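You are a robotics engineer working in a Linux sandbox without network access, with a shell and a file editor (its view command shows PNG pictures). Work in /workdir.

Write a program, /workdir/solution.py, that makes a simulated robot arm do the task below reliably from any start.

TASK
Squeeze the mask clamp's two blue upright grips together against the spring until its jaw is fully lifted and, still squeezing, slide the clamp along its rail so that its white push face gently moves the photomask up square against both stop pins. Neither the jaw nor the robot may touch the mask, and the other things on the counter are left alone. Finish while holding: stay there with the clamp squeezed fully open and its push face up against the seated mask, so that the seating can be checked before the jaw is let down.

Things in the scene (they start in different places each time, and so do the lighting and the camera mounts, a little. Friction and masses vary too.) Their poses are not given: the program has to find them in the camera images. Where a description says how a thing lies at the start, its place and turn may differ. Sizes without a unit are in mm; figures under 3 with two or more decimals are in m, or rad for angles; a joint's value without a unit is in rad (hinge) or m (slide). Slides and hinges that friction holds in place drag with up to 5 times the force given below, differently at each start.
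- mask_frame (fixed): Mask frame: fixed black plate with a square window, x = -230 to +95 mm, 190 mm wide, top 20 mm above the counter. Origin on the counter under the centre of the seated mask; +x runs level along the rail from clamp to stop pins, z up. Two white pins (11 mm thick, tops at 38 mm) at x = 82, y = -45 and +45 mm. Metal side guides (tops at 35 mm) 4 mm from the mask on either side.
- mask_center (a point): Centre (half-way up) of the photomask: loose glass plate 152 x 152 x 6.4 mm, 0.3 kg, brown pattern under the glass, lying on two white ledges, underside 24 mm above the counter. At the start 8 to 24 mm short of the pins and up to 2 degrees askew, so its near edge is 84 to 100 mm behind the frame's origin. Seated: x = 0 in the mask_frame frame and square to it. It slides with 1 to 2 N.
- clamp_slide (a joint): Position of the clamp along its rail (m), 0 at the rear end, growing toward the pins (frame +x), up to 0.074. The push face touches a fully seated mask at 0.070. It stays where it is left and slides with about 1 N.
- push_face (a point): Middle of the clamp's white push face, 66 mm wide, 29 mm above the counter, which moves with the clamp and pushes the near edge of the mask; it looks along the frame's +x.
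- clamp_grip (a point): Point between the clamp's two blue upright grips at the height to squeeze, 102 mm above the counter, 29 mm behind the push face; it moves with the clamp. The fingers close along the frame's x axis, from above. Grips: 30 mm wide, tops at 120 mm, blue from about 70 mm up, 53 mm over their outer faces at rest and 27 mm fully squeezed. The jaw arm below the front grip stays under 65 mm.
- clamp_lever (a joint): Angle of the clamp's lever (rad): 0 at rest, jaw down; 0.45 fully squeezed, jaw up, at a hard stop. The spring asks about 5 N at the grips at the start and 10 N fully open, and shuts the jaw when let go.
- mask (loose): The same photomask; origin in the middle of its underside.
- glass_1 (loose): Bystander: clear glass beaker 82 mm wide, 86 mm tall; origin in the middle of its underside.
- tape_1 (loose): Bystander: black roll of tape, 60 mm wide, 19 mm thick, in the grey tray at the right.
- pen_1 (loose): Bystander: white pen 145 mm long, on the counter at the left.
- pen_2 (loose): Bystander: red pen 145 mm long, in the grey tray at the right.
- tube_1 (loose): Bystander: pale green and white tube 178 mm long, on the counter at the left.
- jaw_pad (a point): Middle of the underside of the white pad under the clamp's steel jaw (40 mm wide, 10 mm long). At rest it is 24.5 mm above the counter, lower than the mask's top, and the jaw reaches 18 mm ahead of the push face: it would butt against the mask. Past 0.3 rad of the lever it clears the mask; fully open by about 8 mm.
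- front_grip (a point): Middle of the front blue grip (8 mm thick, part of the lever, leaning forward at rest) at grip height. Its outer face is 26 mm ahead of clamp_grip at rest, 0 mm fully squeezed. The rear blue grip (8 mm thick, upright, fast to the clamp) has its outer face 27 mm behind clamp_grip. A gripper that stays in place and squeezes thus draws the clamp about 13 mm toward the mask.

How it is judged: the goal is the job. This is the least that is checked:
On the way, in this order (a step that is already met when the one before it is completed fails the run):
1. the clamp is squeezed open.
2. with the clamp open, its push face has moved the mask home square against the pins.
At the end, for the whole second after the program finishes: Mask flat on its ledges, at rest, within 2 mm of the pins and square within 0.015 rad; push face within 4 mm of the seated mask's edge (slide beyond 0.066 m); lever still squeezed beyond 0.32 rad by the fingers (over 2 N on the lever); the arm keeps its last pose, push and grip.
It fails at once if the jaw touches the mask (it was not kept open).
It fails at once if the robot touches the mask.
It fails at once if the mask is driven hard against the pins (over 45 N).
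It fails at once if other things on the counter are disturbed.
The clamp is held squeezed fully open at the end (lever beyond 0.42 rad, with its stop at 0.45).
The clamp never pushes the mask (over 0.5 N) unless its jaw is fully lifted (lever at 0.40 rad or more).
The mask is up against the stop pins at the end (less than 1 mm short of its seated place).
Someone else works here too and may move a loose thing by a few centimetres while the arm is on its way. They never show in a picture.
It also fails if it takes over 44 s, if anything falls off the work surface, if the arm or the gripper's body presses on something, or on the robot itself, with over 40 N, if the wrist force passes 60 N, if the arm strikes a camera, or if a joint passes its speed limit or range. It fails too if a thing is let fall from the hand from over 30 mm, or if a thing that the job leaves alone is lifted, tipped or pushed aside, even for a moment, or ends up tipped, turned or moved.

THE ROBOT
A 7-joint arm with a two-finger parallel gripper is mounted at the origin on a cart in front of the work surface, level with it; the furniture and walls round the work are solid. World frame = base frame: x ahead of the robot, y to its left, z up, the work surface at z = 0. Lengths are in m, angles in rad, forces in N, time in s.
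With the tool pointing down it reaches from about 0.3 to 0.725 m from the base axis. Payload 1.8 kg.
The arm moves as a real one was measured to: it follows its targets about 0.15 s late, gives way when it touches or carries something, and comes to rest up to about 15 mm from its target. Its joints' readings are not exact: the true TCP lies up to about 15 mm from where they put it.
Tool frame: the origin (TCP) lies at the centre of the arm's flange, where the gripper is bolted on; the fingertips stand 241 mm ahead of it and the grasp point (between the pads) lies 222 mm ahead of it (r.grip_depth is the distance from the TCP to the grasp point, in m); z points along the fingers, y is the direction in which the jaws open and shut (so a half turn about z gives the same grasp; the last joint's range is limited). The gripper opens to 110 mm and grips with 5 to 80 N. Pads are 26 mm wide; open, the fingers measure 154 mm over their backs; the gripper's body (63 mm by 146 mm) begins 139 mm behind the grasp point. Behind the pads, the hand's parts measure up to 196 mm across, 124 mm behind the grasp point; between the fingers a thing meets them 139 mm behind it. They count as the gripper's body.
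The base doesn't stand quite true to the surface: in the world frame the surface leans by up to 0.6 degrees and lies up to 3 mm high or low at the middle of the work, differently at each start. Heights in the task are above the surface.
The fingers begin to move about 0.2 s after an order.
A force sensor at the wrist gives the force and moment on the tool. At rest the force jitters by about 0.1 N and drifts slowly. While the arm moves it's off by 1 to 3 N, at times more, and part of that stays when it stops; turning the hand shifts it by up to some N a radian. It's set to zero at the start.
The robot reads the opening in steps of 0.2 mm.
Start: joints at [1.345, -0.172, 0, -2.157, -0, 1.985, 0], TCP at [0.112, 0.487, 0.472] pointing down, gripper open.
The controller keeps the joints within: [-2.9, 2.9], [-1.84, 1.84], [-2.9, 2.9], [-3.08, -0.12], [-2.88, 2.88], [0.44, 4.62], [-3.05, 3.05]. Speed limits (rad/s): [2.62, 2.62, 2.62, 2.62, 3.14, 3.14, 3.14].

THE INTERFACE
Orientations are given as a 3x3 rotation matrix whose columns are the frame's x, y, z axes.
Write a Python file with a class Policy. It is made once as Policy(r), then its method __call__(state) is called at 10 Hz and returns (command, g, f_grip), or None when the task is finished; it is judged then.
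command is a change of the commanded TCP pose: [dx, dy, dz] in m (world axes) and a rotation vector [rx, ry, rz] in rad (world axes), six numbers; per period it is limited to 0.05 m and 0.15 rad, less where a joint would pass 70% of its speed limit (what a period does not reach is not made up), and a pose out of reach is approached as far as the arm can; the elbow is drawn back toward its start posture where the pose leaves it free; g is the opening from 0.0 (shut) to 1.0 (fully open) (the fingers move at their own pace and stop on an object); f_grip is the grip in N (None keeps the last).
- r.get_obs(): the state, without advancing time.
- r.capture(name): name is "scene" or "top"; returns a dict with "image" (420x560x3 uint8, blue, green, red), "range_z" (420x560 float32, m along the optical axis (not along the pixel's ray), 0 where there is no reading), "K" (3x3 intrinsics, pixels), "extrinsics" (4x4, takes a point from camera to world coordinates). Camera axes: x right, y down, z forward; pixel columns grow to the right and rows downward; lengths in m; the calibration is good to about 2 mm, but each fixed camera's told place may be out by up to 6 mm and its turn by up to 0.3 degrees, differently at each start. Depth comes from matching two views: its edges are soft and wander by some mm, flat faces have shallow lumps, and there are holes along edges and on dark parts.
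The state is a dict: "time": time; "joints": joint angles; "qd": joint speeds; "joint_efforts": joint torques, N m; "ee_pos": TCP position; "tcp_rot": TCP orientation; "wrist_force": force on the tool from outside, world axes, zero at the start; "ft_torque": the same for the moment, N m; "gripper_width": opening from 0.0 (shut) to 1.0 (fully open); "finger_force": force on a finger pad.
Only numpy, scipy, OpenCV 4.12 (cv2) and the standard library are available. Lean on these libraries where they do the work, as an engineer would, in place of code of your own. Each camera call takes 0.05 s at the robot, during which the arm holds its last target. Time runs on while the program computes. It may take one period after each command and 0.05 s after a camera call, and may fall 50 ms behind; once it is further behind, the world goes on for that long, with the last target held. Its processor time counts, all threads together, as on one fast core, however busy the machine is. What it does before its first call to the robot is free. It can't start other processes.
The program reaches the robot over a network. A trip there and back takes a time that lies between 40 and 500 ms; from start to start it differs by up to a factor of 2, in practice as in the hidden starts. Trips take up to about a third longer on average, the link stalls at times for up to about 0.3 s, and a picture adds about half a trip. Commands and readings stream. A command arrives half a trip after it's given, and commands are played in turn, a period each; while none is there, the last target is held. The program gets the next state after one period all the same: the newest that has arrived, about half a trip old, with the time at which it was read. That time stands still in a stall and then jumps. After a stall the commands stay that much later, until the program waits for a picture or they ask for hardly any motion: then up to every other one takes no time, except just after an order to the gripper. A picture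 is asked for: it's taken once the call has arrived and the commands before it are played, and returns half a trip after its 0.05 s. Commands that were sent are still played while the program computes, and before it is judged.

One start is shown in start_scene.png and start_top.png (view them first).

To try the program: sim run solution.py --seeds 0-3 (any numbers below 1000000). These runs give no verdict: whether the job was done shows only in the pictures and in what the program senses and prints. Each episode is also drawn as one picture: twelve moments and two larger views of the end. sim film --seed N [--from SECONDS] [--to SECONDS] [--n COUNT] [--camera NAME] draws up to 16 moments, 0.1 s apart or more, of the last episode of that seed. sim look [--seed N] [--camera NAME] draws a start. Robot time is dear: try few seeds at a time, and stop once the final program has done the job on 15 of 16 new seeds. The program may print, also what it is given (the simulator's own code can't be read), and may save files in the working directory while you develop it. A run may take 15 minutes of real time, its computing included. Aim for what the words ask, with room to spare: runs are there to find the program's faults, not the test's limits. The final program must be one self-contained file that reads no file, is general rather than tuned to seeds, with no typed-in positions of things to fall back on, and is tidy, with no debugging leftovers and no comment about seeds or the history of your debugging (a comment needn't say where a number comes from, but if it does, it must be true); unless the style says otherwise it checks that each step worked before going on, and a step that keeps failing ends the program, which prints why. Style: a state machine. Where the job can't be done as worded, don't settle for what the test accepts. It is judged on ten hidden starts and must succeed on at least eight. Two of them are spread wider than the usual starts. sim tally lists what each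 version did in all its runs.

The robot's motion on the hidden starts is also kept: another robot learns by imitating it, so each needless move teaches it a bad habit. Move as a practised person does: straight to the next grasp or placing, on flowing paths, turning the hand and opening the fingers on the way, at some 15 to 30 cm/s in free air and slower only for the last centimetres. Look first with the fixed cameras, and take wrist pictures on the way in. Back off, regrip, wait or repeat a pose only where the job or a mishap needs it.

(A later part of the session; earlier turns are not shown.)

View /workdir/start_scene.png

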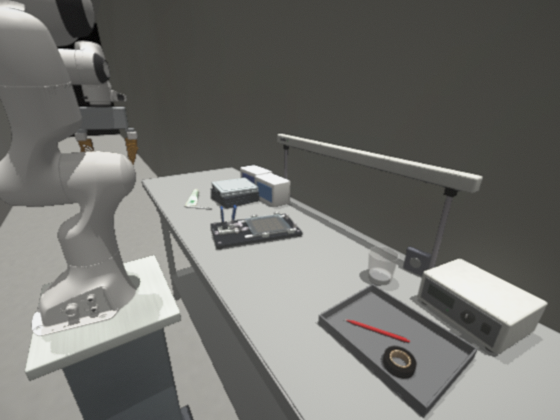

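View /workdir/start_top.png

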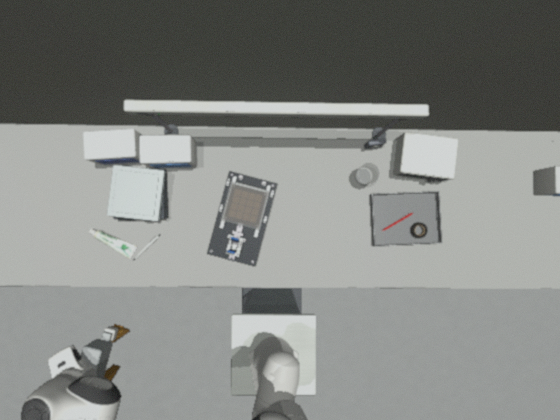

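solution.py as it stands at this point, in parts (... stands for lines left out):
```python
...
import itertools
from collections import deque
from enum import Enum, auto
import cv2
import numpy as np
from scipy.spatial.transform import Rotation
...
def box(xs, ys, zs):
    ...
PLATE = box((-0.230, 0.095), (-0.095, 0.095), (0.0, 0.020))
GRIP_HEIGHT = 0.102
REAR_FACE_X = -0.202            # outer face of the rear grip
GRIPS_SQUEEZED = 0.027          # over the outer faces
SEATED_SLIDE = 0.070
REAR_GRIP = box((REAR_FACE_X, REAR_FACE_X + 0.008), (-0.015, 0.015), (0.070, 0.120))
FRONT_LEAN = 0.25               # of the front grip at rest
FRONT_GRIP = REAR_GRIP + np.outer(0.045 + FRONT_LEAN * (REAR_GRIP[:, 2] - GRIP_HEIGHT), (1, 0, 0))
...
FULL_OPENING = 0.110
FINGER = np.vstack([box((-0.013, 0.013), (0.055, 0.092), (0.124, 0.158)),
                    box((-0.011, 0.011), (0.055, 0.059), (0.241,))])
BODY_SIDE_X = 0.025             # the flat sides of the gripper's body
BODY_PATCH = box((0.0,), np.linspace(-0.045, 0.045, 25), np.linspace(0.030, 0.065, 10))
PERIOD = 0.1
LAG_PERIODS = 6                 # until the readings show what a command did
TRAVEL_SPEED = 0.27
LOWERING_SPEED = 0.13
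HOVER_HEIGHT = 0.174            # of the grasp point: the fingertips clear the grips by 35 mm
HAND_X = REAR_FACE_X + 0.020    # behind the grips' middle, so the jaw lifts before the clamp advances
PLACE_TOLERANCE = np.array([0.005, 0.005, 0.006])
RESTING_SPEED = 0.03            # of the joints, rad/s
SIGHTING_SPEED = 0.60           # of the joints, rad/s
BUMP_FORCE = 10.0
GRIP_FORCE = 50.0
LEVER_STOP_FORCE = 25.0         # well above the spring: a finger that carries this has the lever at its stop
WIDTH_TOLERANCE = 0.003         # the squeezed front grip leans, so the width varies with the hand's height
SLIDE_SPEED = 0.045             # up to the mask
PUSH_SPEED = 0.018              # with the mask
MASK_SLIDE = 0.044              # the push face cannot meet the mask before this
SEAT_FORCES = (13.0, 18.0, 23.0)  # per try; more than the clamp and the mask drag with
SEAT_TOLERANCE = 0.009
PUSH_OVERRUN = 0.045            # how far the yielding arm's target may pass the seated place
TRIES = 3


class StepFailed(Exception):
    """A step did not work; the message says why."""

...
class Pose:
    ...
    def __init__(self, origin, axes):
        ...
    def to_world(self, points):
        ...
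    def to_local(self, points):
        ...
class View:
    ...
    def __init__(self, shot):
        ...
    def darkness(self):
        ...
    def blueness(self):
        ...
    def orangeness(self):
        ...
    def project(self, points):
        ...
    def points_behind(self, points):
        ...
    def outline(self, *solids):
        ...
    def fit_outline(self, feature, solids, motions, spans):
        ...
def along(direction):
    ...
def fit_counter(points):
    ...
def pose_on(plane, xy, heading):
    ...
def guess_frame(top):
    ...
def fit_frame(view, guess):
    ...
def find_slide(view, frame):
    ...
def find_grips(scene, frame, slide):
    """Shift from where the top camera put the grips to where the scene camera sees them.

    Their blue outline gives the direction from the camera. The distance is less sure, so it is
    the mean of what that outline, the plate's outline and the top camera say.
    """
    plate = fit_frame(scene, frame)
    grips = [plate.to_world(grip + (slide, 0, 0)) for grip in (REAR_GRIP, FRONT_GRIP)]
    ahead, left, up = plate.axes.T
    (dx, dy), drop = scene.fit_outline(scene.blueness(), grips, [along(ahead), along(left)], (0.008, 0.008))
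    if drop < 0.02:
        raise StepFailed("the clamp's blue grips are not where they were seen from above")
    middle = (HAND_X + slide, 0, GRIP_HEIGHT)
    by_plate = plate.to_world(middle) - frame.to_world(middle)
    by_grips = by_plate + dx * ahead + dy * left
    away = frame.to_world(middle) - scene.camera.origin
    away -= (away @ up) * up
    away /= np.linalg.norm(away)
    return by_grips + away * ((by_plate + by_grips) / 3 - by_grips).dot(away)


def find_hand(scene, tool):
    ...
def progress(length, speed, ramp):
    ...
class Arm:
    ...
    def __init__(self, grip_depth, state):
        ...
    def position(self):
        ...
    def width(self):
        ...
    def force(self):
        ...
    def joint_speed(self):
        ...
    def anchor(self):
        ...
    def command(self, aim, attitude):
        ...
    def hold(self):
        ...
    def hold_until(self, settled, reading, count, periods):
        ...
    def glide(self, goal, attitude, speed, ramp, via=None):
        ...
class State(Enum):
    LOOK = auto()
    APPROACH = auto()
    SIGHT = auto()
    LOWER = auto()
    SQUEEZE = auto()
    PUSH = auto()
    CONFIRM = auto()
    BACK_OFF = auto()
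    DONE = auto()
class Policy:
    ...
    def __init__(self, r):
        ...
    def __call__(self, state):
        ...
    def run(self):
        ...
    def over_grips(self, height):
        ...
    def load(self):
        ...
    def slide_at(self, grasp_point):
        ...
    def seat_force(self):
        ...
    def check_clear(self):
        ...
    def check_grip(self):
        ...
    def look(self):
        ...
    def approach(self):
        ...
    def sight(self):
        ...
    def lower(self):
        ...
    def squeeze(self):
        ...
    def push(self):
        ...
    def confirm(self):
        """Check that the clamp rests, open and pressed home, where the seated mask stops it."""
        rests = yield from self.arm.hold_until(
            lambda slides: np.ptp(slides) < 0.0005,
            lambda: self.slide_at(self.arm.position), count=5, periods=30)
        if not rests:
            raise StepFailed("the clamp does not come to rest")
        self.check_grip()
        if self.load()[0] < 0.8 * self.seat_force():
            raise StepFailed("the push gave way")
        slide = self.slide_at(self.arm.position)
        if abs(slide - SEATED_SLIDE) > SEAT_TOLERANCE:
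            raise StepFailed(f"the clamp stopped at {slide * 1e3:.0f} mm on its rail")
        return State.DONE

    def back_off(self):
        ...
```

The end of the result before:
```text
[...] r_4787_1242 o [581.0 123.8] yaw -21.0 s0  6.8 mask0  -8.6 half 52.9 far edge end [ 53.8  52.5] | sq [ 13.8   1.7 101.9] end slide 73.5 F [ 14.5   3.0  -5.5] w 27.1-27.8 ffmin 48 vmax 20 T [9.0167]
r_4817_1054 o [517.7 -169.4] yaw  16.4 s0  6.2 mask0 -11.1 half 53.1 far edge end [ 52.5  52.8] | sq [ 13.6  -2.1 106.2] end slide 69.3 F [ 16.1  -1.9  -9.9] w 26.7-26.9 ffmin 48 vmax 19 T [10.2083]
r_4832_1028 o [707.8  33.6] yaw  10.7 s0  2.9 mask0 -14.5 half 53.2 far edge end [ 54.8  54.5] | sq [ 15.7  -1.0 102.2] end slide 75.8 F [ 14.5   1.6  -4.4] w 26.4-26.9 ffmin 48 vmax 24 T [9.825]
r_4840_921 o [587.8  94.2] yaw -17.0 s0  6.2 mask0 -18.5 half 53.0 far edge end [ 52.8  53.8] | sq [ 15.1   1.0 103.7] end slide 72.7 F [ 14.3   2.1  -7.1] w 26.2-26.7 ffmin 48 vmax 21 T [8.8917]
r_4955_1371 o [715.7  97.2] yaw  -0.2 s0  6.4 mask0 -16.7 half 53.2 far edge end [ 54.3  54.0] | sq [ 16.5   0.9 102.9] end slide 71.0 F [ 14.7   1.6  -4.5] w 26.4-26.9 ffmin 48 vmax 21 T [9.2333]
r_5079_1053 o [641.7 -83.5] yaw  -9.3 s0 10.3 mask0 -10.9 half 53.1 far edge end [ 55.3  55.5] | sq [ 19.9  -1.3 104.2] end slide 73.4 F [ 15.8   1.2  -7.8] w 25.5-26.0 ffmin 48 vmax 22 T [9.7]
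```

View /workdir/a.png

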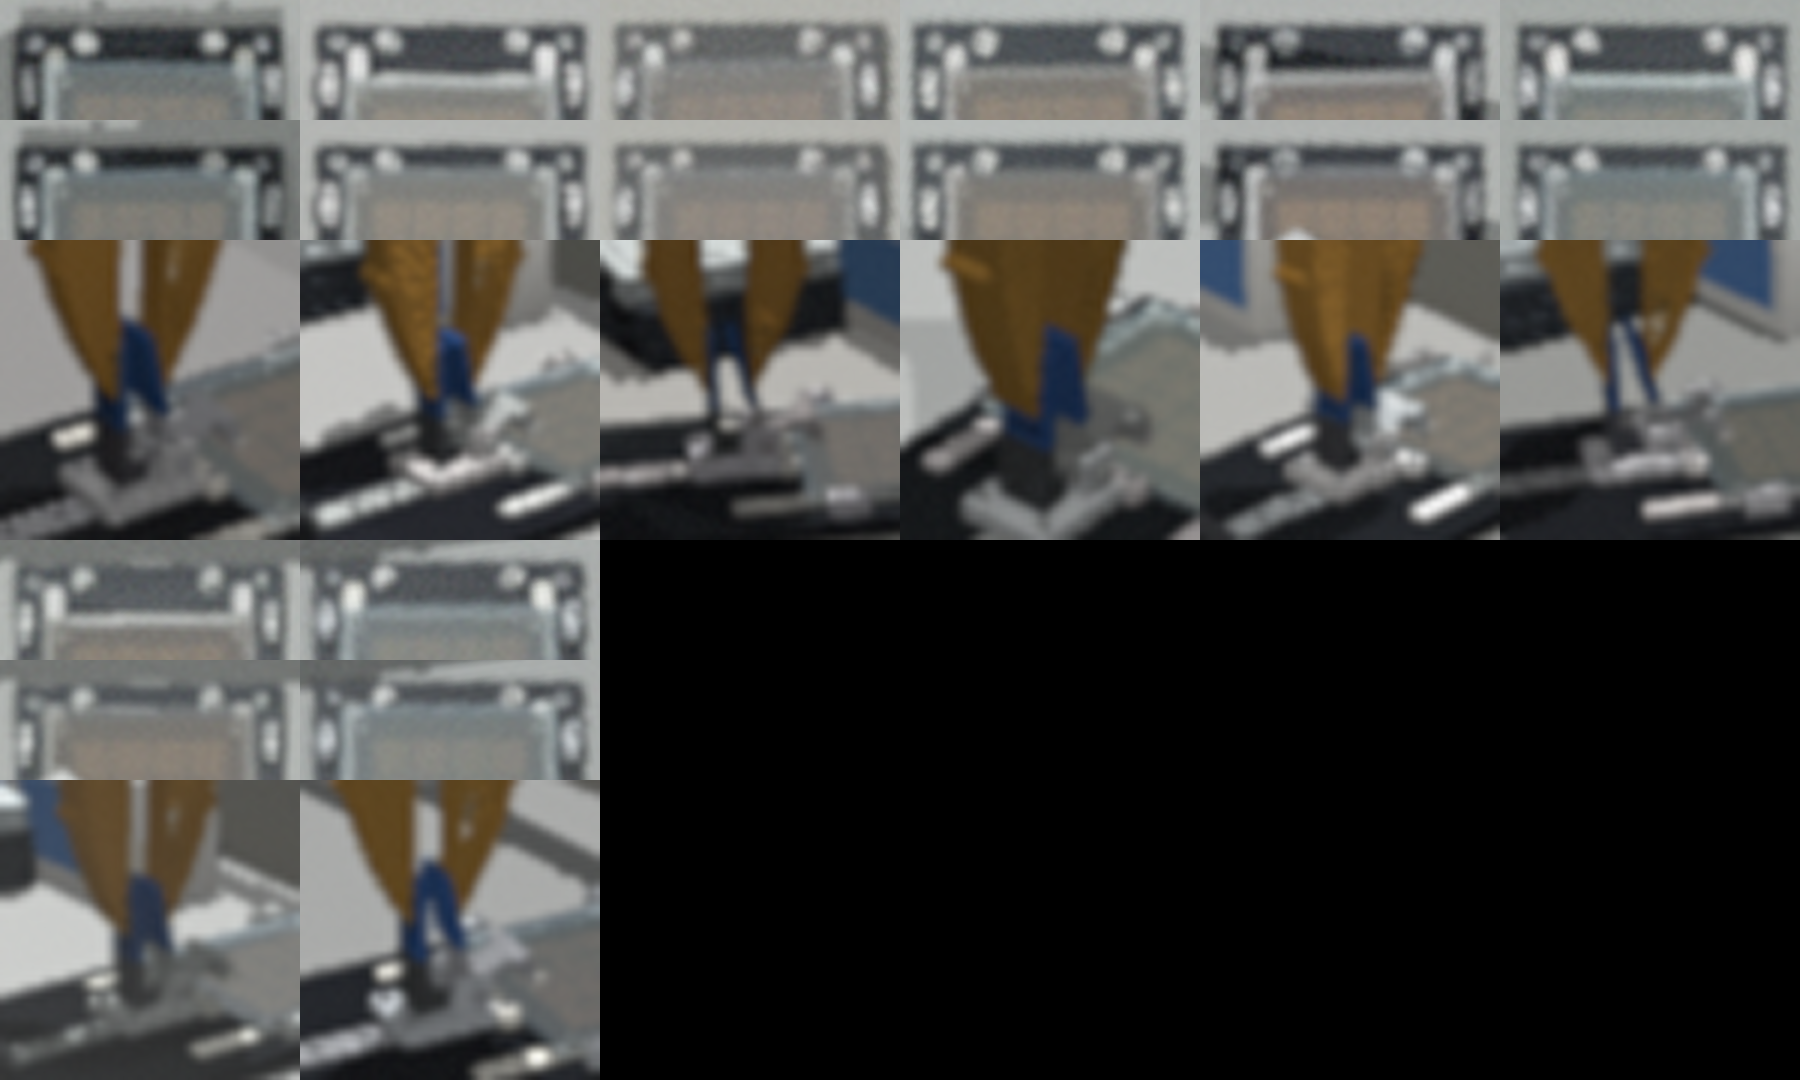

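```bash
cd /workdir; cat > v9.py <<'E'
import pickle,sys
from solution import *
ims=[]
for f in sys.argv[1:]:
    d=pickle.load(open(f,'rb'));ss=d['shots'][-1][1];v=View(ss);G=Pose(*d['frame']);s=d['slide'];o=d['obs'][-1];T=Pose(o['ee_pos']+d['shift'],o['tcp_rot'])
    u,w=v.project(G.to_world([-.15,0,.12])).astype(int);h=40;S=6
    im=cv2.resize(ss['image'][w-h:w+h,u-h:u+h],None,fx=S,fy=S,interpolation=cv2.INTER_CUBIC)
    for p in v.project(v.outline(*[G.to_world(x+(s,0,0)) for x in (REAR_GRIP,FRONT_GRIP)],*[T.to_world(FINGER*(1,k,1)) for k in(-1,1)])[0]): cv2.circle(im,tuple(np.rint((p-[u-h,w-h]+.5)*S-.5).astype(int).tolist()),1,(0,0,255),-1)
    ims.append(im)
cv2.imwrite('b.png',np.hstack(ims))
E
python3 v9.py runs/r_4955_1371.pkl runs/r_4832_1028.pkl runs/r_4817_1054.pkl old/r_4738_1187.pkl
```

View /workdir/b.png

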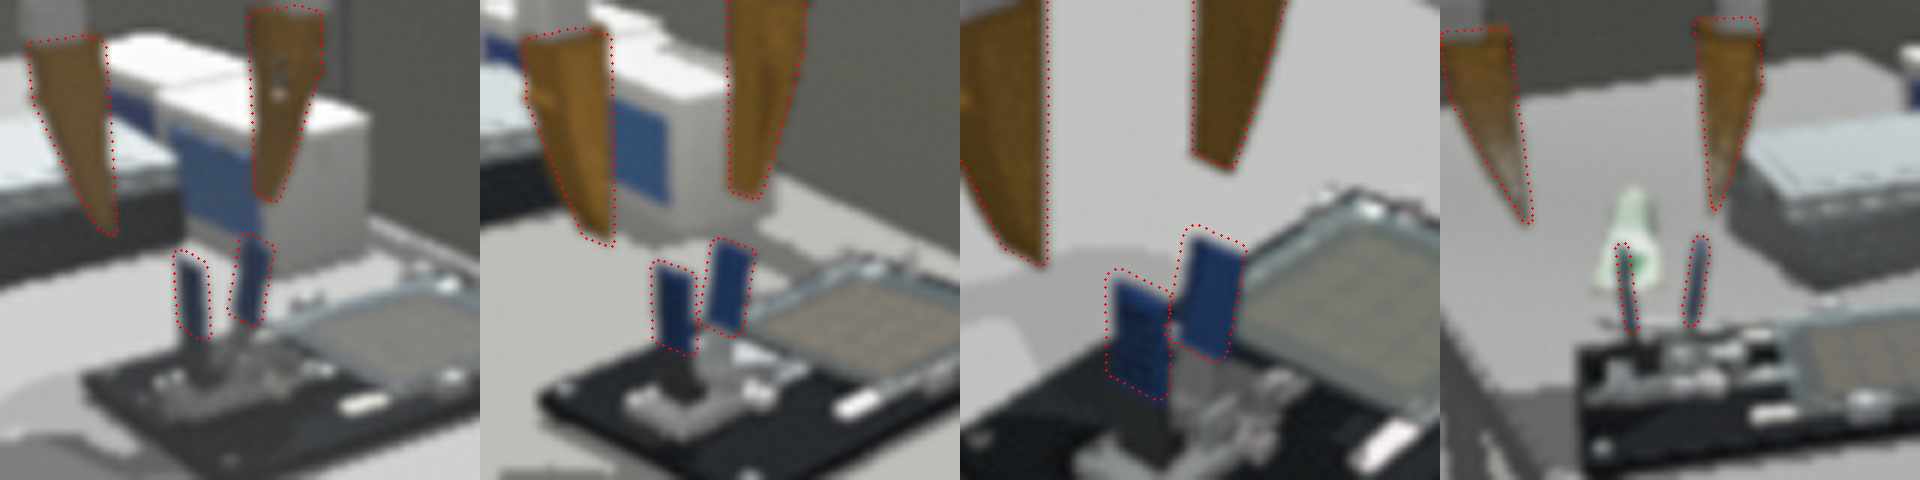

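```bash
cd /workdir; python3 - <<'E'
s=open('solution.py').read()
def rep(a,b):
    global s
    assert s.count(a)==1,a
    s=s.replace(a,b)
rep('''    if drop < 0.02:
        raise StepFailed("the clamp's blue grips are not where they were seen from above")
''','''    if drop < 0.04:  # the grips lie in shadow or before something blue: the plate alone gives the direction
        dx = dy = 0.0
''')
rep("WIDTH_TOLERANCE = 0.003 ","WIDTH_TOLERANCE = 0.005 ")
rep("SEAT_TOLERANCE = 0.009\n","SEAT_TOLERANCE = 0.006          # of the slide's position as the arm measures it\n")
rep("if abs(slide - SEATED_SLIDE) > SEAT_TOLERANCE:","if slide < SEATED_SLIDE - SEAT_TOLERANCE:")
rep("the clamp stopped at {slide * 1e3:.0f} mm on its rail","the clamp stopped {(SEATED_SLIDE - slide) * 1e3:.0f} mm short of the seated place")
open('solution.py','w').write(s)
E
cat solution.py; mv runs/* old/; cat solution.py devtail.py > dev.py;  sim run dev.py --seeds 200-211 | grep -v -e drawn -e printed; python3 ev.py runs/*
```

View /workdir/a.png

```text
"""Squeeze the mask clamp open and push the photomask home against the stop pins.

LOOK -> APPROACH -> SIGHT -> LOWER -> SQUEEZE -> PUSH -> CONFIRM -> DONE

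The top camera finds the frame and the clamp. Just above the clamp, one scene picture shows
hand and grips together and corrects the aim. The push ends on the wrist force.
"""
import itertools
from collections import deque
from enum import Enum, auto

import cv2
import numpy as np
from scipy.spatial.transform import Rotation

cv2.setNumThreads(1)


def box(xs, ys, zs):
    """All combinations of the given coordinates, as points."""
    return np.stack(np.meshgrid(xs, ys, zs, indexing="ij"), -1).reshape(-1, 3).astype(float)


# Frame and clamp, in the mask frame's axes (m). The clamp is given at slide = 0.
PLATE = box((-0.230, 0.095), (-0.095, 0.095), (0.0, 0.020))
GRIP_HEIGHT = 0.102
REAR_FACE_X = -0.202            # outer face of the rear grip
GRIPS_SQUEEZED = 0.027          # over the outer faces
SEATED_SLIDE = 0.070
REAR_GRIP = box((REAR_FACE_X, REAR_FACE_X + 0.008), (-0.015, 0.015), (0.070, 0.120))
FRONT_LEAN = 0.25               # of the front grip at rest
FRONT_GRIP = REAR_GRIP + np.outer(0.045 + FRONT_LEAN * (REAR_GRIP[:, 2] - GRIP_HEIGHT), (1, 0, 0))

# The open hand, in the tool frame (m).
FULL_OPENING = 0.110
FINGER = np.vstack([box((-0.013, 0.013), (0.055, 0.092), (0.124, 0.158)),
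                    box((-0.011, 0.011), (0.055, 0.059), (0.241,))])
BODY_SIDE_X = 0.025             # the flat sides of the gripper's body
BODY_PATCH = box((0.0,), np.linspace(-0.045, 0.045, 25), np.linspace(0.030, 0.065, 10))


# Motion (m, s, N).
PERIOD = 0.1
LAG_PERIODS = 6                 # until the readings show what a command did
TRAVEL_SPEED = 0.27
LOWERING_SPEED = 0.13
HOVER_HEIGHT = 0.174            # of the grasp point: the fingertips clear the grips by 35 mm
HAND_X = REAR_FACE_X + 0.020    # behind the grips' middle, so the jaw lifts before the clamp advances
PLACE_TOLERANCE = np.array([0.005, 0.005, 0.006])
RESTING_SPEED = 0.03            # of the joints, rad/s
SIGHTING_SPEED = 0.60           # of the joints, rad/s
BUMP_FORCE = 10.0
GRIP_FORCE = 50.0
LEVER_STOP_FORCE = 25.0         # well above the spring: a finger that carries this has the lever at its stop
WIDTH_TOLERANCE = 0.005         # the squeezed front grip leans, so the width varies with the hand's height
SLIDE_SPEED = 0.045             # up to the mask
PUSH_SPEED = 0.018              # with the mask
MASK_SLIDE = 0.044              # the push face cannot meet the mask before this
SEAT_FORCES = (13.0, 18.0, 23.0)  # per try; more than the clamp and the mask drag with
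SEAT_TOLERANCE = 0.006          # of the slide's position as the arm measures it
PUSH_OVERRUN = 0.045            # how far the yielding arm's target may pass the seated place
TRIES = 3


class StepFailed(Exception):
    """A step did not work; the message says why."""


# ---------------------------------------------------------------- seeing

class Pose:
    """A frame given by its origin and axes."""

    def __init__(self, origin, axes):
        self.origin, self.axes = origin, axes

    def to_world(self, points):
        return self.origin + np.asarray(points) @ self.axes.T

    def to_local(self, points):
        return (points - self.origin) @ self.axes


class View:
    """One picture of a fixed camera, its colours scaled so that the light grey counter is about 1."""

    def __init__(self, shot):
        image = shot["image"].astype(np.float32)
        counter_grey = np.percentile(image[::4, ::4], 85, axis=(0, 1)).astype(np.float32)
        self.blue, self.green, self.red = cv2.split(image / counter_grey)
        self.depth = shot["range_z"]
        self.K = shot["K"]
        self.camera = Pose(shot["extrinsics"][:3, 3], shot["extrinsics"][:3, :3])

    def darkness(self):
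        return -self.green

    def blueness(self):
        return np.maximum(self.blue - self.red, 0)

    def orangeness(self):
        return np.clip((self.red - self.blue) / (self.red + self.blue + 0.12), 0.05, 0.35)

    def project(self, points):
        local = self.camera.to_local(points)
        return local[..., :2] / local[..., 2:] * np.diag(self.K)[:2] + self.K[:2, 2]

    def points_behind(self, points):
        """Measured world points at the pixels on which the given points fall, where there is depth."""
        pixels = np.rint(self.project(points)).astype(int)
        pixels = pixels[np.all((pixels >= 0) & (pixels < self.depth.shape[::-1]), axis=1)]
        depth = self.depth[pixels[:, 1], pixels[:, 0]]
        rays = np.c_[pixels, np.ones(len(pixels))] @ np.linalg.inv(self.K).T
        return self.camera.to_world((rays * depth[:, None])[depth > 0])

    def outline(self, *solids):
        """Points along the outlines of convex solids, and their outward normals in the picture."""
        points, normals = [], []
        for corners in solids:
            pixels = self.project(corners)
            hull = cv2.convexHull(pixels.astype(np.float32), returnPoints=False).ravel()
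            for a, b in zip(hull, np.roll(hull, -1)):
                edge = pixels[b] - pixels[a]
                length = np.linalg.norm(edge)
                count = int(length / 1.5) + 1
                normal = np.array([edge[1], -edge[0]]) / length
                normal *= np.sign(normal @ (pixels[a] - pixels.mean(0)))
                points.append(np.linspace(corners[a], corners[b], 2 * count + 1)[1::2])
                normals.append(np.tile(normal, (count, 1)))
        return np.vstack(points), np.vstack(normals)

    def fit_outline(self, feature, solids, motions, spans):
        """Move solids to where `feature` drops most across their outlines.

        Each motion maps points to their displacement per unit of one parameter, which is
        searched within +-span, coarse to fine. Returns the parameters and the mean drop.
        """
        points, normals = self.outline(*solids)
        basis = np.array([np.broadcast_to(motion(points), points.shape) for motion in motions])
        grid = np.array(list(itertools.product(np.linspace(-1, 1, 7), repeat=len(spans))))
        best = np.zeros(len(spans))
        for scale, reach in ((1.0, 2.0), (0.4, 1.2), (0.16, 1.0), (0.06, 1.0)):
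            trials = best + scale * grid * spans
            pixels = self.project(points + np.tensordot(trials, basis, 1))
            inner, outer = (cv2.remap(feature, (pixels + side * normals).astype(np.float32), None,
                                      cv2.INTER_LINEAR, borderMode=cv2.BORDER_REPLICATE)
                            for side in (-reach, reach))
            drop = (inner - outer).mean(1)
            best = trials[drop.argmax()]
        return best, drop.max()


def along(direction):
    return lambda points: direction


def fit_counter(points):
    """The plane z = a x + b y + c through the points that lie on the counter."""
    points = points[np.abs(points[:, 2]) < 0.04]
    if len(points) < 200:
        raise StepFailed("the counter is not in view")
    design = np.c_[points[:, :2], np.ones(len(points))]
    plane = np.array([0.0, 0.0, np.median(points[:, 2])])
    for tolerance in (0.014, 0.010, 0.007, 0.007):
        near = np.abs(points[:, 2] - design @ plane) < tolerance
        plane = np.linalg.lstsq(design[near], points[near, 2], rcond=None)[0]
    return plane


def pose_on(plane, xy, heading):
    """The pose that stands on the plane at xy with its x axis toward `heading`."""
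    up = np.array([-plane[0], -plane[1], 1.0])
    up /= np.linalg.norm(up)
    left = np.cross(up, [heading[0], heading[1], 0.0])
    left /= np.linalg.norm(left)
    return Pose(np.r_[xy, plane @ np.r_[xy, 1.0]], np.c_[np.cross(left, up), left, up])


def guess_frame(top):
    """Rough pose of the mask frame: the plate-sized low slab with the tall clamp at one end."""
    cell = 0.006
    xs, ys = np.arange(0.1, 1.1, cell), np.arange(-0.5, 0.5, cell)
    grid = box(xs, ys, (PLATE[:, 2].max(),))
    points = top.points_behind(grid)
    plane = fit_counter(points[::3])
    heights = points[:, 2] - points[:, :2] @ plane[:2] - plane[2]
    edges = [np.append(axis, axis[-1] + cell) - cell / 2 for axis in (xs, ys)]
    votes = np.where((heights > 0.010) & (heights < 0.050), 1.0, -1.0)
    slab = np.sign(np.histogram2d(*points[:, :2].T, edges, weights=votes)[0]).astype(np.float32)

    size = np.ptp(PLATE, axis=0)[:2]
    window = np.rint(size[::-1] / cell / 2).astype(int) * 2 + 1
    rim = window + 8
    middle = (np.array(slab.shape[::-1]) - 1) / 2
    best_match, centre, heading = 0.0, None, None
    for angle in range(0, 180, 3):
        turn = cv2.getRotationMatrix2D(middle, angle, 1.0)
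        turned = cv2.warpAffine(slab, turn, slab.shape[::-1], borderValue=-1.0)
        inside, with_rim = (cv2.boxFilter(turned, -1, tuple(w), normalize=False) for w in (window, rim))
        match = inside / window.prod() - (with_rim - inside) / (rim.prod() - window.prod())
        _, peak, _, where = cv2.minMaxLoc(match)
        if peak > best_match:
            back = cv2.invertAffineTransform(turn)
            best_match = peak
            centre = (xs[0], ys[0]) + cell * (back @ (*where, 1.0))[::-1]
            heading = back[::-1, 1]
    if best_match < 1.0:
        raise StepFailed("the mask frame was not found")

    local = pose_on(plane, centre, heading).to_local(points)
    tall = local[(np.abs(local[:, 0]) < size[0] / 2) & (np.abs(local[:, 1]) < 0.04) & (heights > 0.05)]
    if len(tall) < 3:
        raise StepFailed("the clamp was not found on the frame")
    heading = -np.sign(np.median(tall[:, 0])) * heading
    return pose_on(plane, centre - PLATE[:, 0].mean() * heading, heading)


def fit_frame(view, guess):
    """The mask frame as this camera sees it: the dark plate's outline on the counter round it."""
    around = box(np.arange(-0.30, 0.16, 0.006), np.arange(-0.20, 0.20, 0.006), (0.0,))
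    around = around[(np.abs(around[:, 1]) > 0.12) | (around[:, 0] < -0.255) | (around[:, 0] > 0.12)]
    points = view.points_behind(guess.to_world(around))
    plane = fit_counter(points[np.abs(guess.to_local(points)[:, 1]) < 0.25])
    start = pose_on(plane, guess.origin[:2], guess.axes[:, 0])
    ahead, left, up = start.axes.T
    (dx, dy, turn), drop = view.fit_outline(
        view.darkness(), [start.to_world(PLATE)],
        [along(ahead), along(left), lambda points: np.cross(up, points - start.origin)],
        (0.021, 0.021, 0.045))
    if drop < 0.06:
        raise StepFailed("the mask frame's outline was not found")
    return pose_on(plane, start.to_world((dx, dy, 0))[:2], ahead + turn * left)


def find_slide(view, frame):
    """Position of the clamp along its rail, from its two blue grips."""
    middle = SEATED_SLIDE / 4
    grips = [frame.to_world(grip + (middle, 0, 0)) for grip in (REAR_GRIP, FRONT_GRIP)]
    (shift,), drop = view.fit_outline(view.blueness(), grips, [along(frame.axes[:, 0])], (middle,))
    if drop < 0.03:
        raise StepFailed("the clamp's blue grips were not found")
    return middle + shift


def find_grips(scene, frame, slide):
    """Shift from where the top camera put the grips to where the scene camera sees them.

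    Their blue outline gives the direction from the camera. The distance is less sure, so it is
    the mean of what that outline, the plate's outline and the top camera say.
    """
    plate = fit_frame(scene, frame)
    grips = [plate.to_world(grip + (slide, 0, 0)) for grip in (REAR_GRIP, FRONT_GRIP)]
    ahead, left, up = plate.axes.T
    (dx, dy), drop = scene.fit_outline(scene.blueness(), grips, [along(ahead), along(left)], (0.008, 0.008))
    if drop < 0.04:  # the grips lie in shadow or before something blue: the plate alone gives the direction
        dx = dy = 0.0
    middle = (HAND_X + slide, 0, GRIP_HEIGHT)
    by_plate = plate.to_world(middle) - frame.to_world(middle)
    by_grips = by_plate + dx * ahead + dy * left
    away = frame.to_world(middle) - scene.camera.origin
    away -= (away @ up) * up
    away /= np.linalg.norm(away)
    return by_grips + away * ((by_plate + by_grips) / 3 - by_grips).dot(away)


def find_hand(scene, tool):
    """Shift from where the joints put the open hand to where the scene camera sees it.

    The orange fingers give the direction from the camera, the body's flat side the distance.
    """
    across, jaws, down = tool.axes.T
    fingers = [tool.to_world(FINGER * (1, side, 1)) for side in (-1, 1)]
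    ray = np.mean(fingers, axis=(0, 1)) - scene.camera.origin
    ray /= np.linalg.norm(ray)
    sideways = np.cross(down, ray) / np.linalg.norm(np.cross(down, ray))
    upward = np.cross(sideways, ray)
    (a, b), drop = scene.fit_outline(scene.orangeness(), fingers,
                                     [along(sideways), along(upward)], (0.033, 0.033))
    if drop < 0.06:
        raise StepFailed("the fingers were not found in the picture")
    shift = a * sideways + b * upward
    side_x = -BODY_SIDE_X * np.sign(ray @ across)
    patch = tool.to_world(BODY_PATCH + (side_x, 0, 0))
    for _ in range(2):
        misses = tool.to_local(scene.points_behind(patch + shift) - shift)[:, 0] - side_x
        misses = misses[np.abs(misses) < 0.04]
        if len(misses) < len(patch) / 3:
            raise StepFailed("the gripper's body was not found in the picture")
        shift = shift + ray * np.median(misses) / (ray @ across)
    return shift


# ---------------------------------------------------------------- moving

def progress(length, speed, ramp):
    """Shares of a path covered after each period, with smooth ramps up to `speed` and down."""
    count = max(int(np.ceil((length / speed + ramp) / PERIOD)), 4)
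    times = (np.arange(count) + 0.5) * PERIOD
    rise = np.clip(np.minimum(times, times[::-1]) / ramp, 0, 1)
    pace = np.sin(rise * np.pi / 2) ** 2
    return np.cumsum(pace) / pace.sum()


class Arm:
    """Steers the grasp point. Positions are the joints' readings plus the shift the camera saw."""

    def __init__(self, grip_depth, state):
        self.grip_depth = grip_depth
        self.state = state
        self.shift = np.zeros(3)
        self.opening, self.grip = 1.0, GRIP_FORCE
        self.anchor()

    @property
    def position(self):
        return self.state["ee_pos"] + self.grip_depth * self.state["tcp_rot"][:, 2] + self.shift

    @property
    def width(self):
        return self.state["gripper_width"] * FULL_OPENING

    @property
    def force(self):
        return self.state["wrist_force"]

    @property
    def joint_speed(self):
        return np.abs(self.state["qd"]).max()

    def anchor(self):
        """Count further motion from where the resting arm is, which cancels its sag and lag."""
        self.aim, self.attitude = self.position, Rotation.from_matrix(self.state["tcp_rot"])

    def command(self, aim, attitude):
        lever = (0, 0, self.grip_depth)
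        step = (aim - attitude.apply(lever)) - (self.aim - self.attitude.apply(lever))
        turn = (attitude * self.attitude.inv()).as_rotvec()
< truncated lines 338-348 >
...         yield self.hold()
            if self.state["time"] != read_at:
                read_at = self.state["time"]
                readings.append(reading())
                if len(readings) == count and settled(readings):
                    return True
        return False

    def glide(self, goal, attitude, speed, ramp, via=None):
        """Commands for one smooth move to `goal`, on a curve that is drawn toward `via`."""
        start, first = self.aim, self.attitude
        via = (start + goal) / 2 if via is None else via
        t = np.linspace(0, 1, 200)[:, None]
        curve = (1 - t) ** 2 * start + 2 * t * (1 - t) * via + t ** 2 * goal
        run = np.r_[0, np.cumsum(np.linalg.norm(np.diff(curve, axis=0), axis=1))]
        turn = (attitude * first.inv()).as_rotvec()
        for share in progress(run[-1], speed, ramp):
            aim = np.array([np.interp(share * run[-1], run, axis) for axis in curve.T])
            yield self.command(aim, Rotation.from_rotvec(share * turn) * first)


# ---------------------------------------------------------------- the job

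class State(Enum):
    LOOK = auto()
    APPROACH = auto()
    SIGHT = auto()
    LOWER = auto()
    SQUEEZE = auto()
    PUSH = auto()
    CONFIRM = auto()
    BACK_OFF = auto()
    DONE = auto()


class Policy:
    """A state machine. A state gives the next state; one that moves the arm yields its commands first."""

    def __init__(self, r):
        self.robot = r
        self.arm = Arm(r.grip_depth, r.get_obs())
        self.failures = dict.fromkeys(State, 0)
        self.frame = self.slide = self.attitude = self.free_force = None
        self.sighted = False
        self.state = State.LOOK
        self.commands = self.run()

    def __call__(self, state):
        self.arm.state = state
        return next(self.commands, None)

    def run(self):
        # State: (what it does, the state that follows if it fails).
        # Once the push has begun the fingers never let go: the jaw would drop on the mask.
        table = {State.LOOK: (self.look, State.LOOK),
                 State.APPROACH: (self.approach, State.APPROACH),
                 State.SIGHT: (self.sight, State.SIGHT),
                 State.LOWER: (self.lower, State.BACK_OFF),
                 State.SQUEEZE: (self.squeeze, State.BACK_OFF),
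                 State.PUSH: (self.push, State.PUSH),
                 State.CONFIRM: (self.confirm, State.PUSH),
                 State.BACK_OFF: (self.back_off, State.BACK_OFF)}
        while self.state is not State.DONE:
            step, fallback = table[self.state]
            try:
                outcome = step()
                self.state = outcome if isinstance(outcome, State) else (yield from outcome)
            except StepFailed as why:
                print(f"{self.state.name} failed: {why}")
                self.failures[self.state] += 1
                if self.failures[self.state] == TRIES:
                    print(f"Giving up: {self.state.name} failed {TRIES} times.")
                    return
                if fallback is self.state:
                    for _ in range(LAG_PERIODS):
                        yield self.arm.hold()
                self.state = fallback
        print("Done: the mask is seated and the clamp is held open against it.")

    # ---- measures and checks

    def over_grips(self, height):
        return self.frame.to_world((HAND_X + self.slide, 0, height))

    def load(self):
        """Force of the hand on the clamp, in the frame's axes."""
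        return (self.free_force - self.arm.force) @ self.frame.axes

    def slide_at(self, grasp_point):
        """Position of the squeezed clamp along its rail for this grasp point."""
        return self.frame.to_local(grasp_point)[0] - REAR_FACE_X - GRIPS_SQUEEZED / 2

    def seat_force(self):
        return SEAT_FORCES[self.failures[State.CONFIRM]]

    def check_clear(self):
        if np.linalg.norm(self.load()) > BUMP_FORCE:
            raise StepFailed("the fingers bumped into something")

    def check_grip(self):
        width, force = self.arm.width, self.arm.state["finger_force"]
        if abs(width - GRIPS_SQUEEZED) > WIDTH_TOLERANCE or force < LEVER_STOP_FORCE:
            raise StepFailed(f"the clamp is not held fully open ({width * 1e3:.1f} mm, {force:.0f} N)")

    # ---- states

    def look(self):
        """Find the frame and the clamp from above."""
        top = View(self.robot.capture("top"))
        self.frame = fit_frame(top, guess_frame(top))
        self.slide = find_slide(top, self.frame)
        ahead, left, up = self.frame.axes.T
        side = np.copysign(1.0, ahead @ self.arm.state["tcp_rot"][:, 1])
        self.attitude = Rotation.from_matrix(np.c_[side * left, side * ahead, -up])
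        return State.APPROACH

    def approach(self):
        """Sweep over to the clamp, turning the hand on the way, and arrive from above."""
        hover = self.over_grips(HOVER_HEIGHT)
        via = hover + 0.1 * (self.arm.aim - hover) + (0, 0, 0.07)
        yield from self.arm.glide(hover, self.attitude, TRAVEL_SPEED, 0.7, via)
        yield self.arm.hold()
        return State.SIGHT

    def sight(self):
        """See hand and grips in one picture, so that the errors of cameras and joints drop out."""
        scene = View(self.robot.capture("scene"))
        self.arm.state = state = self.robot.get_obs()
        if np.linalg.norm(self.arm.position - self.over_grips(HOVER_HEIGHT)) > 0.04:
            raise StepFailed("the hand has not arrived above the clamp")
        if self.arm.joint_speed > SIGHTING_SPEED:
            raise StepFailed("the hand was still moving in the picture")
        self.arm.shift = find_hand(scene, Pose(state["ee_pos"], state["tcp_rot"]))
        if self.sighted:
            self.slide = find_slide(scene, self.frame)
        else:
            self.frame = Pose(self.frame.origin + find_grips(scene, self.frame, self.slide), self.frame.axes)
            self.sighted = True
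        self.arm.anchor()
        self.free_force = self.arm.force
        return State.LOWER

    def lower(self):
        """Bring the open fingers down on either side of the grips."""
        goal = self.over_grips(GRIP_HEIGHT)
        via = self.over_grips(max(self.frame.to_local(self.arm.aim)[2] - 0.015, GRIP_HEIGHT + 0.04))
        for _ in range(TRIES):
            for command in self.arm.glide(goal, self.attitude, LOWERING_SPEED, 0.4, via):
                yield command
                self.check_clear()
            for period in range(20):
                miss = (goal - self.arm.position) @ self.frame.axes
                if np.all(np.abs(miss) < PLACE_TOLERANCE):
                    self.free_force = self.arm.force
                    return State.SQUEEZE
                if period > LAG_PERIODS and self.arm.joint_speed < RESTING_SPEED:
                    break
                yield self.arm.hold()
                self.check_clear()
            self.arm.anchor()
            via = None
        raise StepFailed(f"the hand stays {np.linalg.norm(miss) * 1e3:.0f} mm from its place at the grips")

    def squeeze(self):
        """Close on the grips until the lever is at its stop."""
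        self.arm.opening = 0.0
        yield from self.arm.hold_until(
            lambda widths: max(widths) < GRIPS_SQUEEZED + WIDTH_TOLERANCE and np.ptp(widths) < 0.0005,
            lambda: self.arm.width, count=2, periods=25)
        self.check_grip()
        return State.PUSH

    def push(self):
        """Slide the open clamp forward, slowly once it nears the mask, until the pins push back."""
        ahead, enough, speed = self.frame.axes[:, 0], self.seat_force(), 0.0
        while self.load()[0] < enough:
            self.check_grip()
            aimed = self.slide_at(self.arm.aim)
            if aimed > SEATED_SLIDE + PUSH_OVERRUN:
                raise StepFailed("the pins did not push back")
            wanted = np.interp(aimed, (MASK_SLIDE - 0.012, MASK_SLIDE), (SLIDE_SPEED, PUSH_SPEED))
            wanted *= np.interp(self.load()[0], (enough / 2, enough), (1.0, 0.5))
            speed = min(wanted, speed + SLIDE_SPEED / 3)
            yield self.arm.command(self.arm.aim + speed * PERIOD * ahead, self.attitude)
        return State.CONFIRM

    def confirm(self):
        """Check that the clamp rests, open and pressed home, where the seated mask stops it."""
        rests = yield from self.arm.hold_until(
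            lambda slides: np.ptp(slides) < 0.0005,
            lambda: self.slide_at(self.arm.position), count=5, periods=30)
        if not rests:
            raise StepFailed("the clamp does not come to rest")
        self.check_grip()
        if self.load()[0] < 0.8 * self.seat_force():
            raise StepFailed("the push gave way")
        slide = self.slide_at(self.arm.position)
        if slide < SEATED_SLIDE - SEAT_TOLERANCE:
            raise StepFailed(f"the clamp stopped {(SEATED_SLIDE - slide) * 1e3:.0f} mm short of the seated place")
        return State.DONE

    def back_off(self):
        """After a mishap at the grips: let go and rise for a new look."""
        self.arm.opening = 1.0
        opened = yield from self.arm.hold_until(
            lambda widths: min(widths) > 0.95 * FULL_OPENING, lambda: self.arm.width, count=1, periods=25)
        if not opened:
            raise StepFailed("the fingers do not open")
        rise = HOVER_HEIGHT - self.frame.to_local(self.arm.aim)[2]
        yield from self.arm.glide(self.arm.aim + (0, 0, rise), self.attitude, LOWERING_SPEED, 0.4)
        yield from self.arm.hold_until(
            lambda speeds: max(speeds) < RESTING_SPEED, lambda: self.arm.joint_speed, count=2, periods=15)
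        return State.SIGHT
seed 200: ran (12.75 s)
  peaks (forces smoothed over 0.04 s; joint_speed as a share of its limit): {'wrist_N': 16.11, 'joint_speed': 0.18}
    Done: the mask is seated and the clamp is held open against it.
    /workdir/runs/r_4849_1067.pkl
seed 201: ran (12.6 s)
  peaks (forces smoothed over 0.04 s; joint_speed as a share of its limit): {'wrist_N': 17.44, 'joint_speed': 0.24}
    Done: the mask is seated and the clamp is held open against it.
    /workdir/runs/r_4637_1248.pkl
seed 202: ran (12.73 s)
  peaks (forces smoothed over 0.04 s; joint_speed as a share of its limit): {'wrist_N': 16.12, 'joint_speed': 0.24}
    Done: the mask is seated and the clamp is held open against it.
    /workdir/runs/r_5068_1184.pkl
seed 203: ran (12.86 s)
  peaks (forces smoothed over 0.04 s; joint_speed as a share of its limit): {'wrist_N': 17.76, 'joint_speed': 0.21}
    Done: the mask is seated and the clamp is held open against it.
    /workdir/runs/r_4687_1329.pkl
seed 204: ran (12.59 s)
  peaks (forces smoothed over 0.04 s; joint_speed as a share of its limit): {'wrist_N': 16.05, 'joint_speed': 0.2}
    Done: the mask is seated and the clamp is held open against it.
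    /workdir/runs/r_4733_999.pkl
seed 205: ran (12.45 s)
  peaks (forces smoothed over 0.04 s; joint_speed as a share of its limit): {'wrist_N': 16.48, 'joint_speed': 0.2}
    Done: the mask is seated and the clamp is held open against it.
    /workdir/runs/r_4747_1045.pkl
seed 206: ran (13.11 s)
  peaks (forces smoothed over 0.04 s; joint_speed as a share of its limit): {'wrist_N': 16.83, 'joint_speed': 0.23}
    Done: the mask is seated and the clamp is held open against it.
    /workdir/runs/r_4796_1262.pkl
seed 207: ran (13.55 s)
  peaks (forces smoothed over 0.04 s; joint_speed as a share of its limit): {'wrist_N': 17.06, 'joint_speed': 0.23}
    Done: the mask is seated and the clamp is held open against it.
    /workdir/runs/r_4799_1000.pkl
seed 208: ran (12.95 s)
  peaks (forces smoothed over 0.04 s; joint_speed as a share of its limit): {'wrist_N': 16.95, 'joint_speed': 0.23}
    Done: the mask is seated and the clamp is held open against it.
    /workdir/runs/r_5121_1113.pkl
seed 209: ran (12.74 s)
  peaks (forces smoothed over 0.04 s; joint_speed as a share of its limit): {'wrist_N': 17.05, 'joint_speed': 0.18}
    Done: the mask is seated and the clamp is held open against it.
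    /workdir/runs/r_4859_1119.pkl
seed 210: ran (12.85 s)
  peaks (forces smoothed over 0.04 s; joint_speed as a share of its limit): {'wrist_N': 17.14, 'joint_speed': 0.24}
    Done: the mask is seated and the clamp is held open against it.
    /workdir/runs/r_4763_1222.pkl
seed 211: ran (13.1 s)
  peaks (forces smoothed over 0.04 s; joint_speed as a share of its limit): {'wrist_N': 17.26, 'joint_speed': 0.27}
    Done: the mask is seated and the clamp is held open against it.
    /workdir/runs/r_4915_1163.pkl
12 run
r_4637_1248 o [617.0  29.0] yaw   4.1 s0  9.3 mask0 -13.0 half 53.0 far edge end [ 53.8  53.0] | sq [ 19.4  -1.3 104.9] end slide 73.2 F [ 15.8   1.4  -6.9] w 26.4-26.9 ffmin 48 vmax 21 T [9.3083]
r_4687_1329 o [593.4 -52.2] yaw -12.3 s0  5.2 mask0 -20.5 half 53.2 far edge end [ 51.8  52.5] | sq [ 15.2  -0.5 105.9] end slide 68.4 F [ 16.0   0.8  -8.7] w 26.4-26.7 ffmin 48 vmax 20 T [9.5417]
r_4733_999 o [658.0 112.7] yaw -12.7 s0  9.3 mask0 -25.0 half 53.0 far edge end [ 52.5  52.5] | sq [ 19.1   0.9 102.5] end slide 71.9 F [ 15.4   2.4  -4.6] w 26.2-26.9 ffmin 48 vmax 21 T [9.275]
r_4747_1045 o [624.9 -13.7] yaw -14.1 s0  4.1 mask0 -17.6 half 53.4 far edge end [ 53.3  53.8] | sq [ 14.4  -0.0 104.9] end slide 73.1 F [ 14.7   1.4  -7.5] w 25.3-25.8 ffmin 48 vmax 21 T [9.5583]
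r_4763_1222 o [599.1 -31.6] yaw   5.3 s0  8.4 mask0 -24.1 half 52.6 far edge end [ 53.3  53.3] | sq [ 18.2  -1.8 105.5] end slide 74.2 F [ 15.1   0.5  -8.0] w 25.8-26.4 ffmin 48 vmax 20 T [9.7917]
r_4796_1262 o [675.2 -85.1] yaw  -7.9 s0  7.2 mask0  -8.4 half 53.1 far edge end [ 55.0  54.3] | sq [ 17.7  -0.8 104.4] end slide 74.8 F [ 15.4   3.0  -6.2] w 25.8-26.2 ffmin 48 vmax 21 T [10.0]
r_4799_1000 o [648.6 -87.1] yaw  -1.8 s0  2.4 mask0 -14.9 half 52.9 far edge end [ 54.0  54.0] | sq [ 14.3  -1.9 104.9] end slide 74.9 F [ 15.1   2.2  -7.4] w 25.8-26.4 ffmin 48 vmax 21 T [10.275]
r_4849_1067 o [636.7  62.9] yaw -14.7 s0  0.6 mask0 -14.6 half 53.4 far edge end [ 53.5  53.5] | sq [ 11.5   0.4 102.8] end slide 71.9 F [ 14.9   1.7  -5.9] w 25.3-25.8 ffmin 48 vmax 21 T [9.5]
r_4859_1119 o [620.1 -53.7] yaw -22.5 s0  0.9 mask0 -20.7 half 52.8 far edge end [ 54.8  55.5] | sq [ 12.8   0.2 104.4] end slide 72.7 F [ 16.1   1.5  -7.4] w 25.3-26.0 ffmin 48 vmax 21 T [9.5667]
r_4915_1163 o [600.9 -74.0] yaw   6.6 s0  2.6 mask0 -18.7 half 52.8 far edge end [ 53.0  53.0] | sq [ 13.9  -1.9 106.5] end slide 75.4 F [ 15.8  -0.3  -9.0] w 26.2-26.4 ffmin 48 vmax 20 T [9.825]
r_5068_1184 o [673.1  33.3] yaw   8.8 s0  1.4 mask0 -18.7 half 53.2 far edge end [ 54.0  53.5] | sq [ 12.8  -1.8 103.6] end slide 72.0 F [ 15.2   2.3  -5.1] w 26.0-26.4 ffmin 48 vmax 21 T [9.5917]
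r_5121_1113 o [591.8 101.6] yaw   2.0 s0  1.6 mask0  -9.4 half 53.1 far edge end [ 53.3  52.8] | sq [ 12.4   0.2 103.9] end slide 74.9 F [ 14.6   1.3  -8.4] w 25.8-26.2 ffmin 48 vmax 20 T [9.3417]
```

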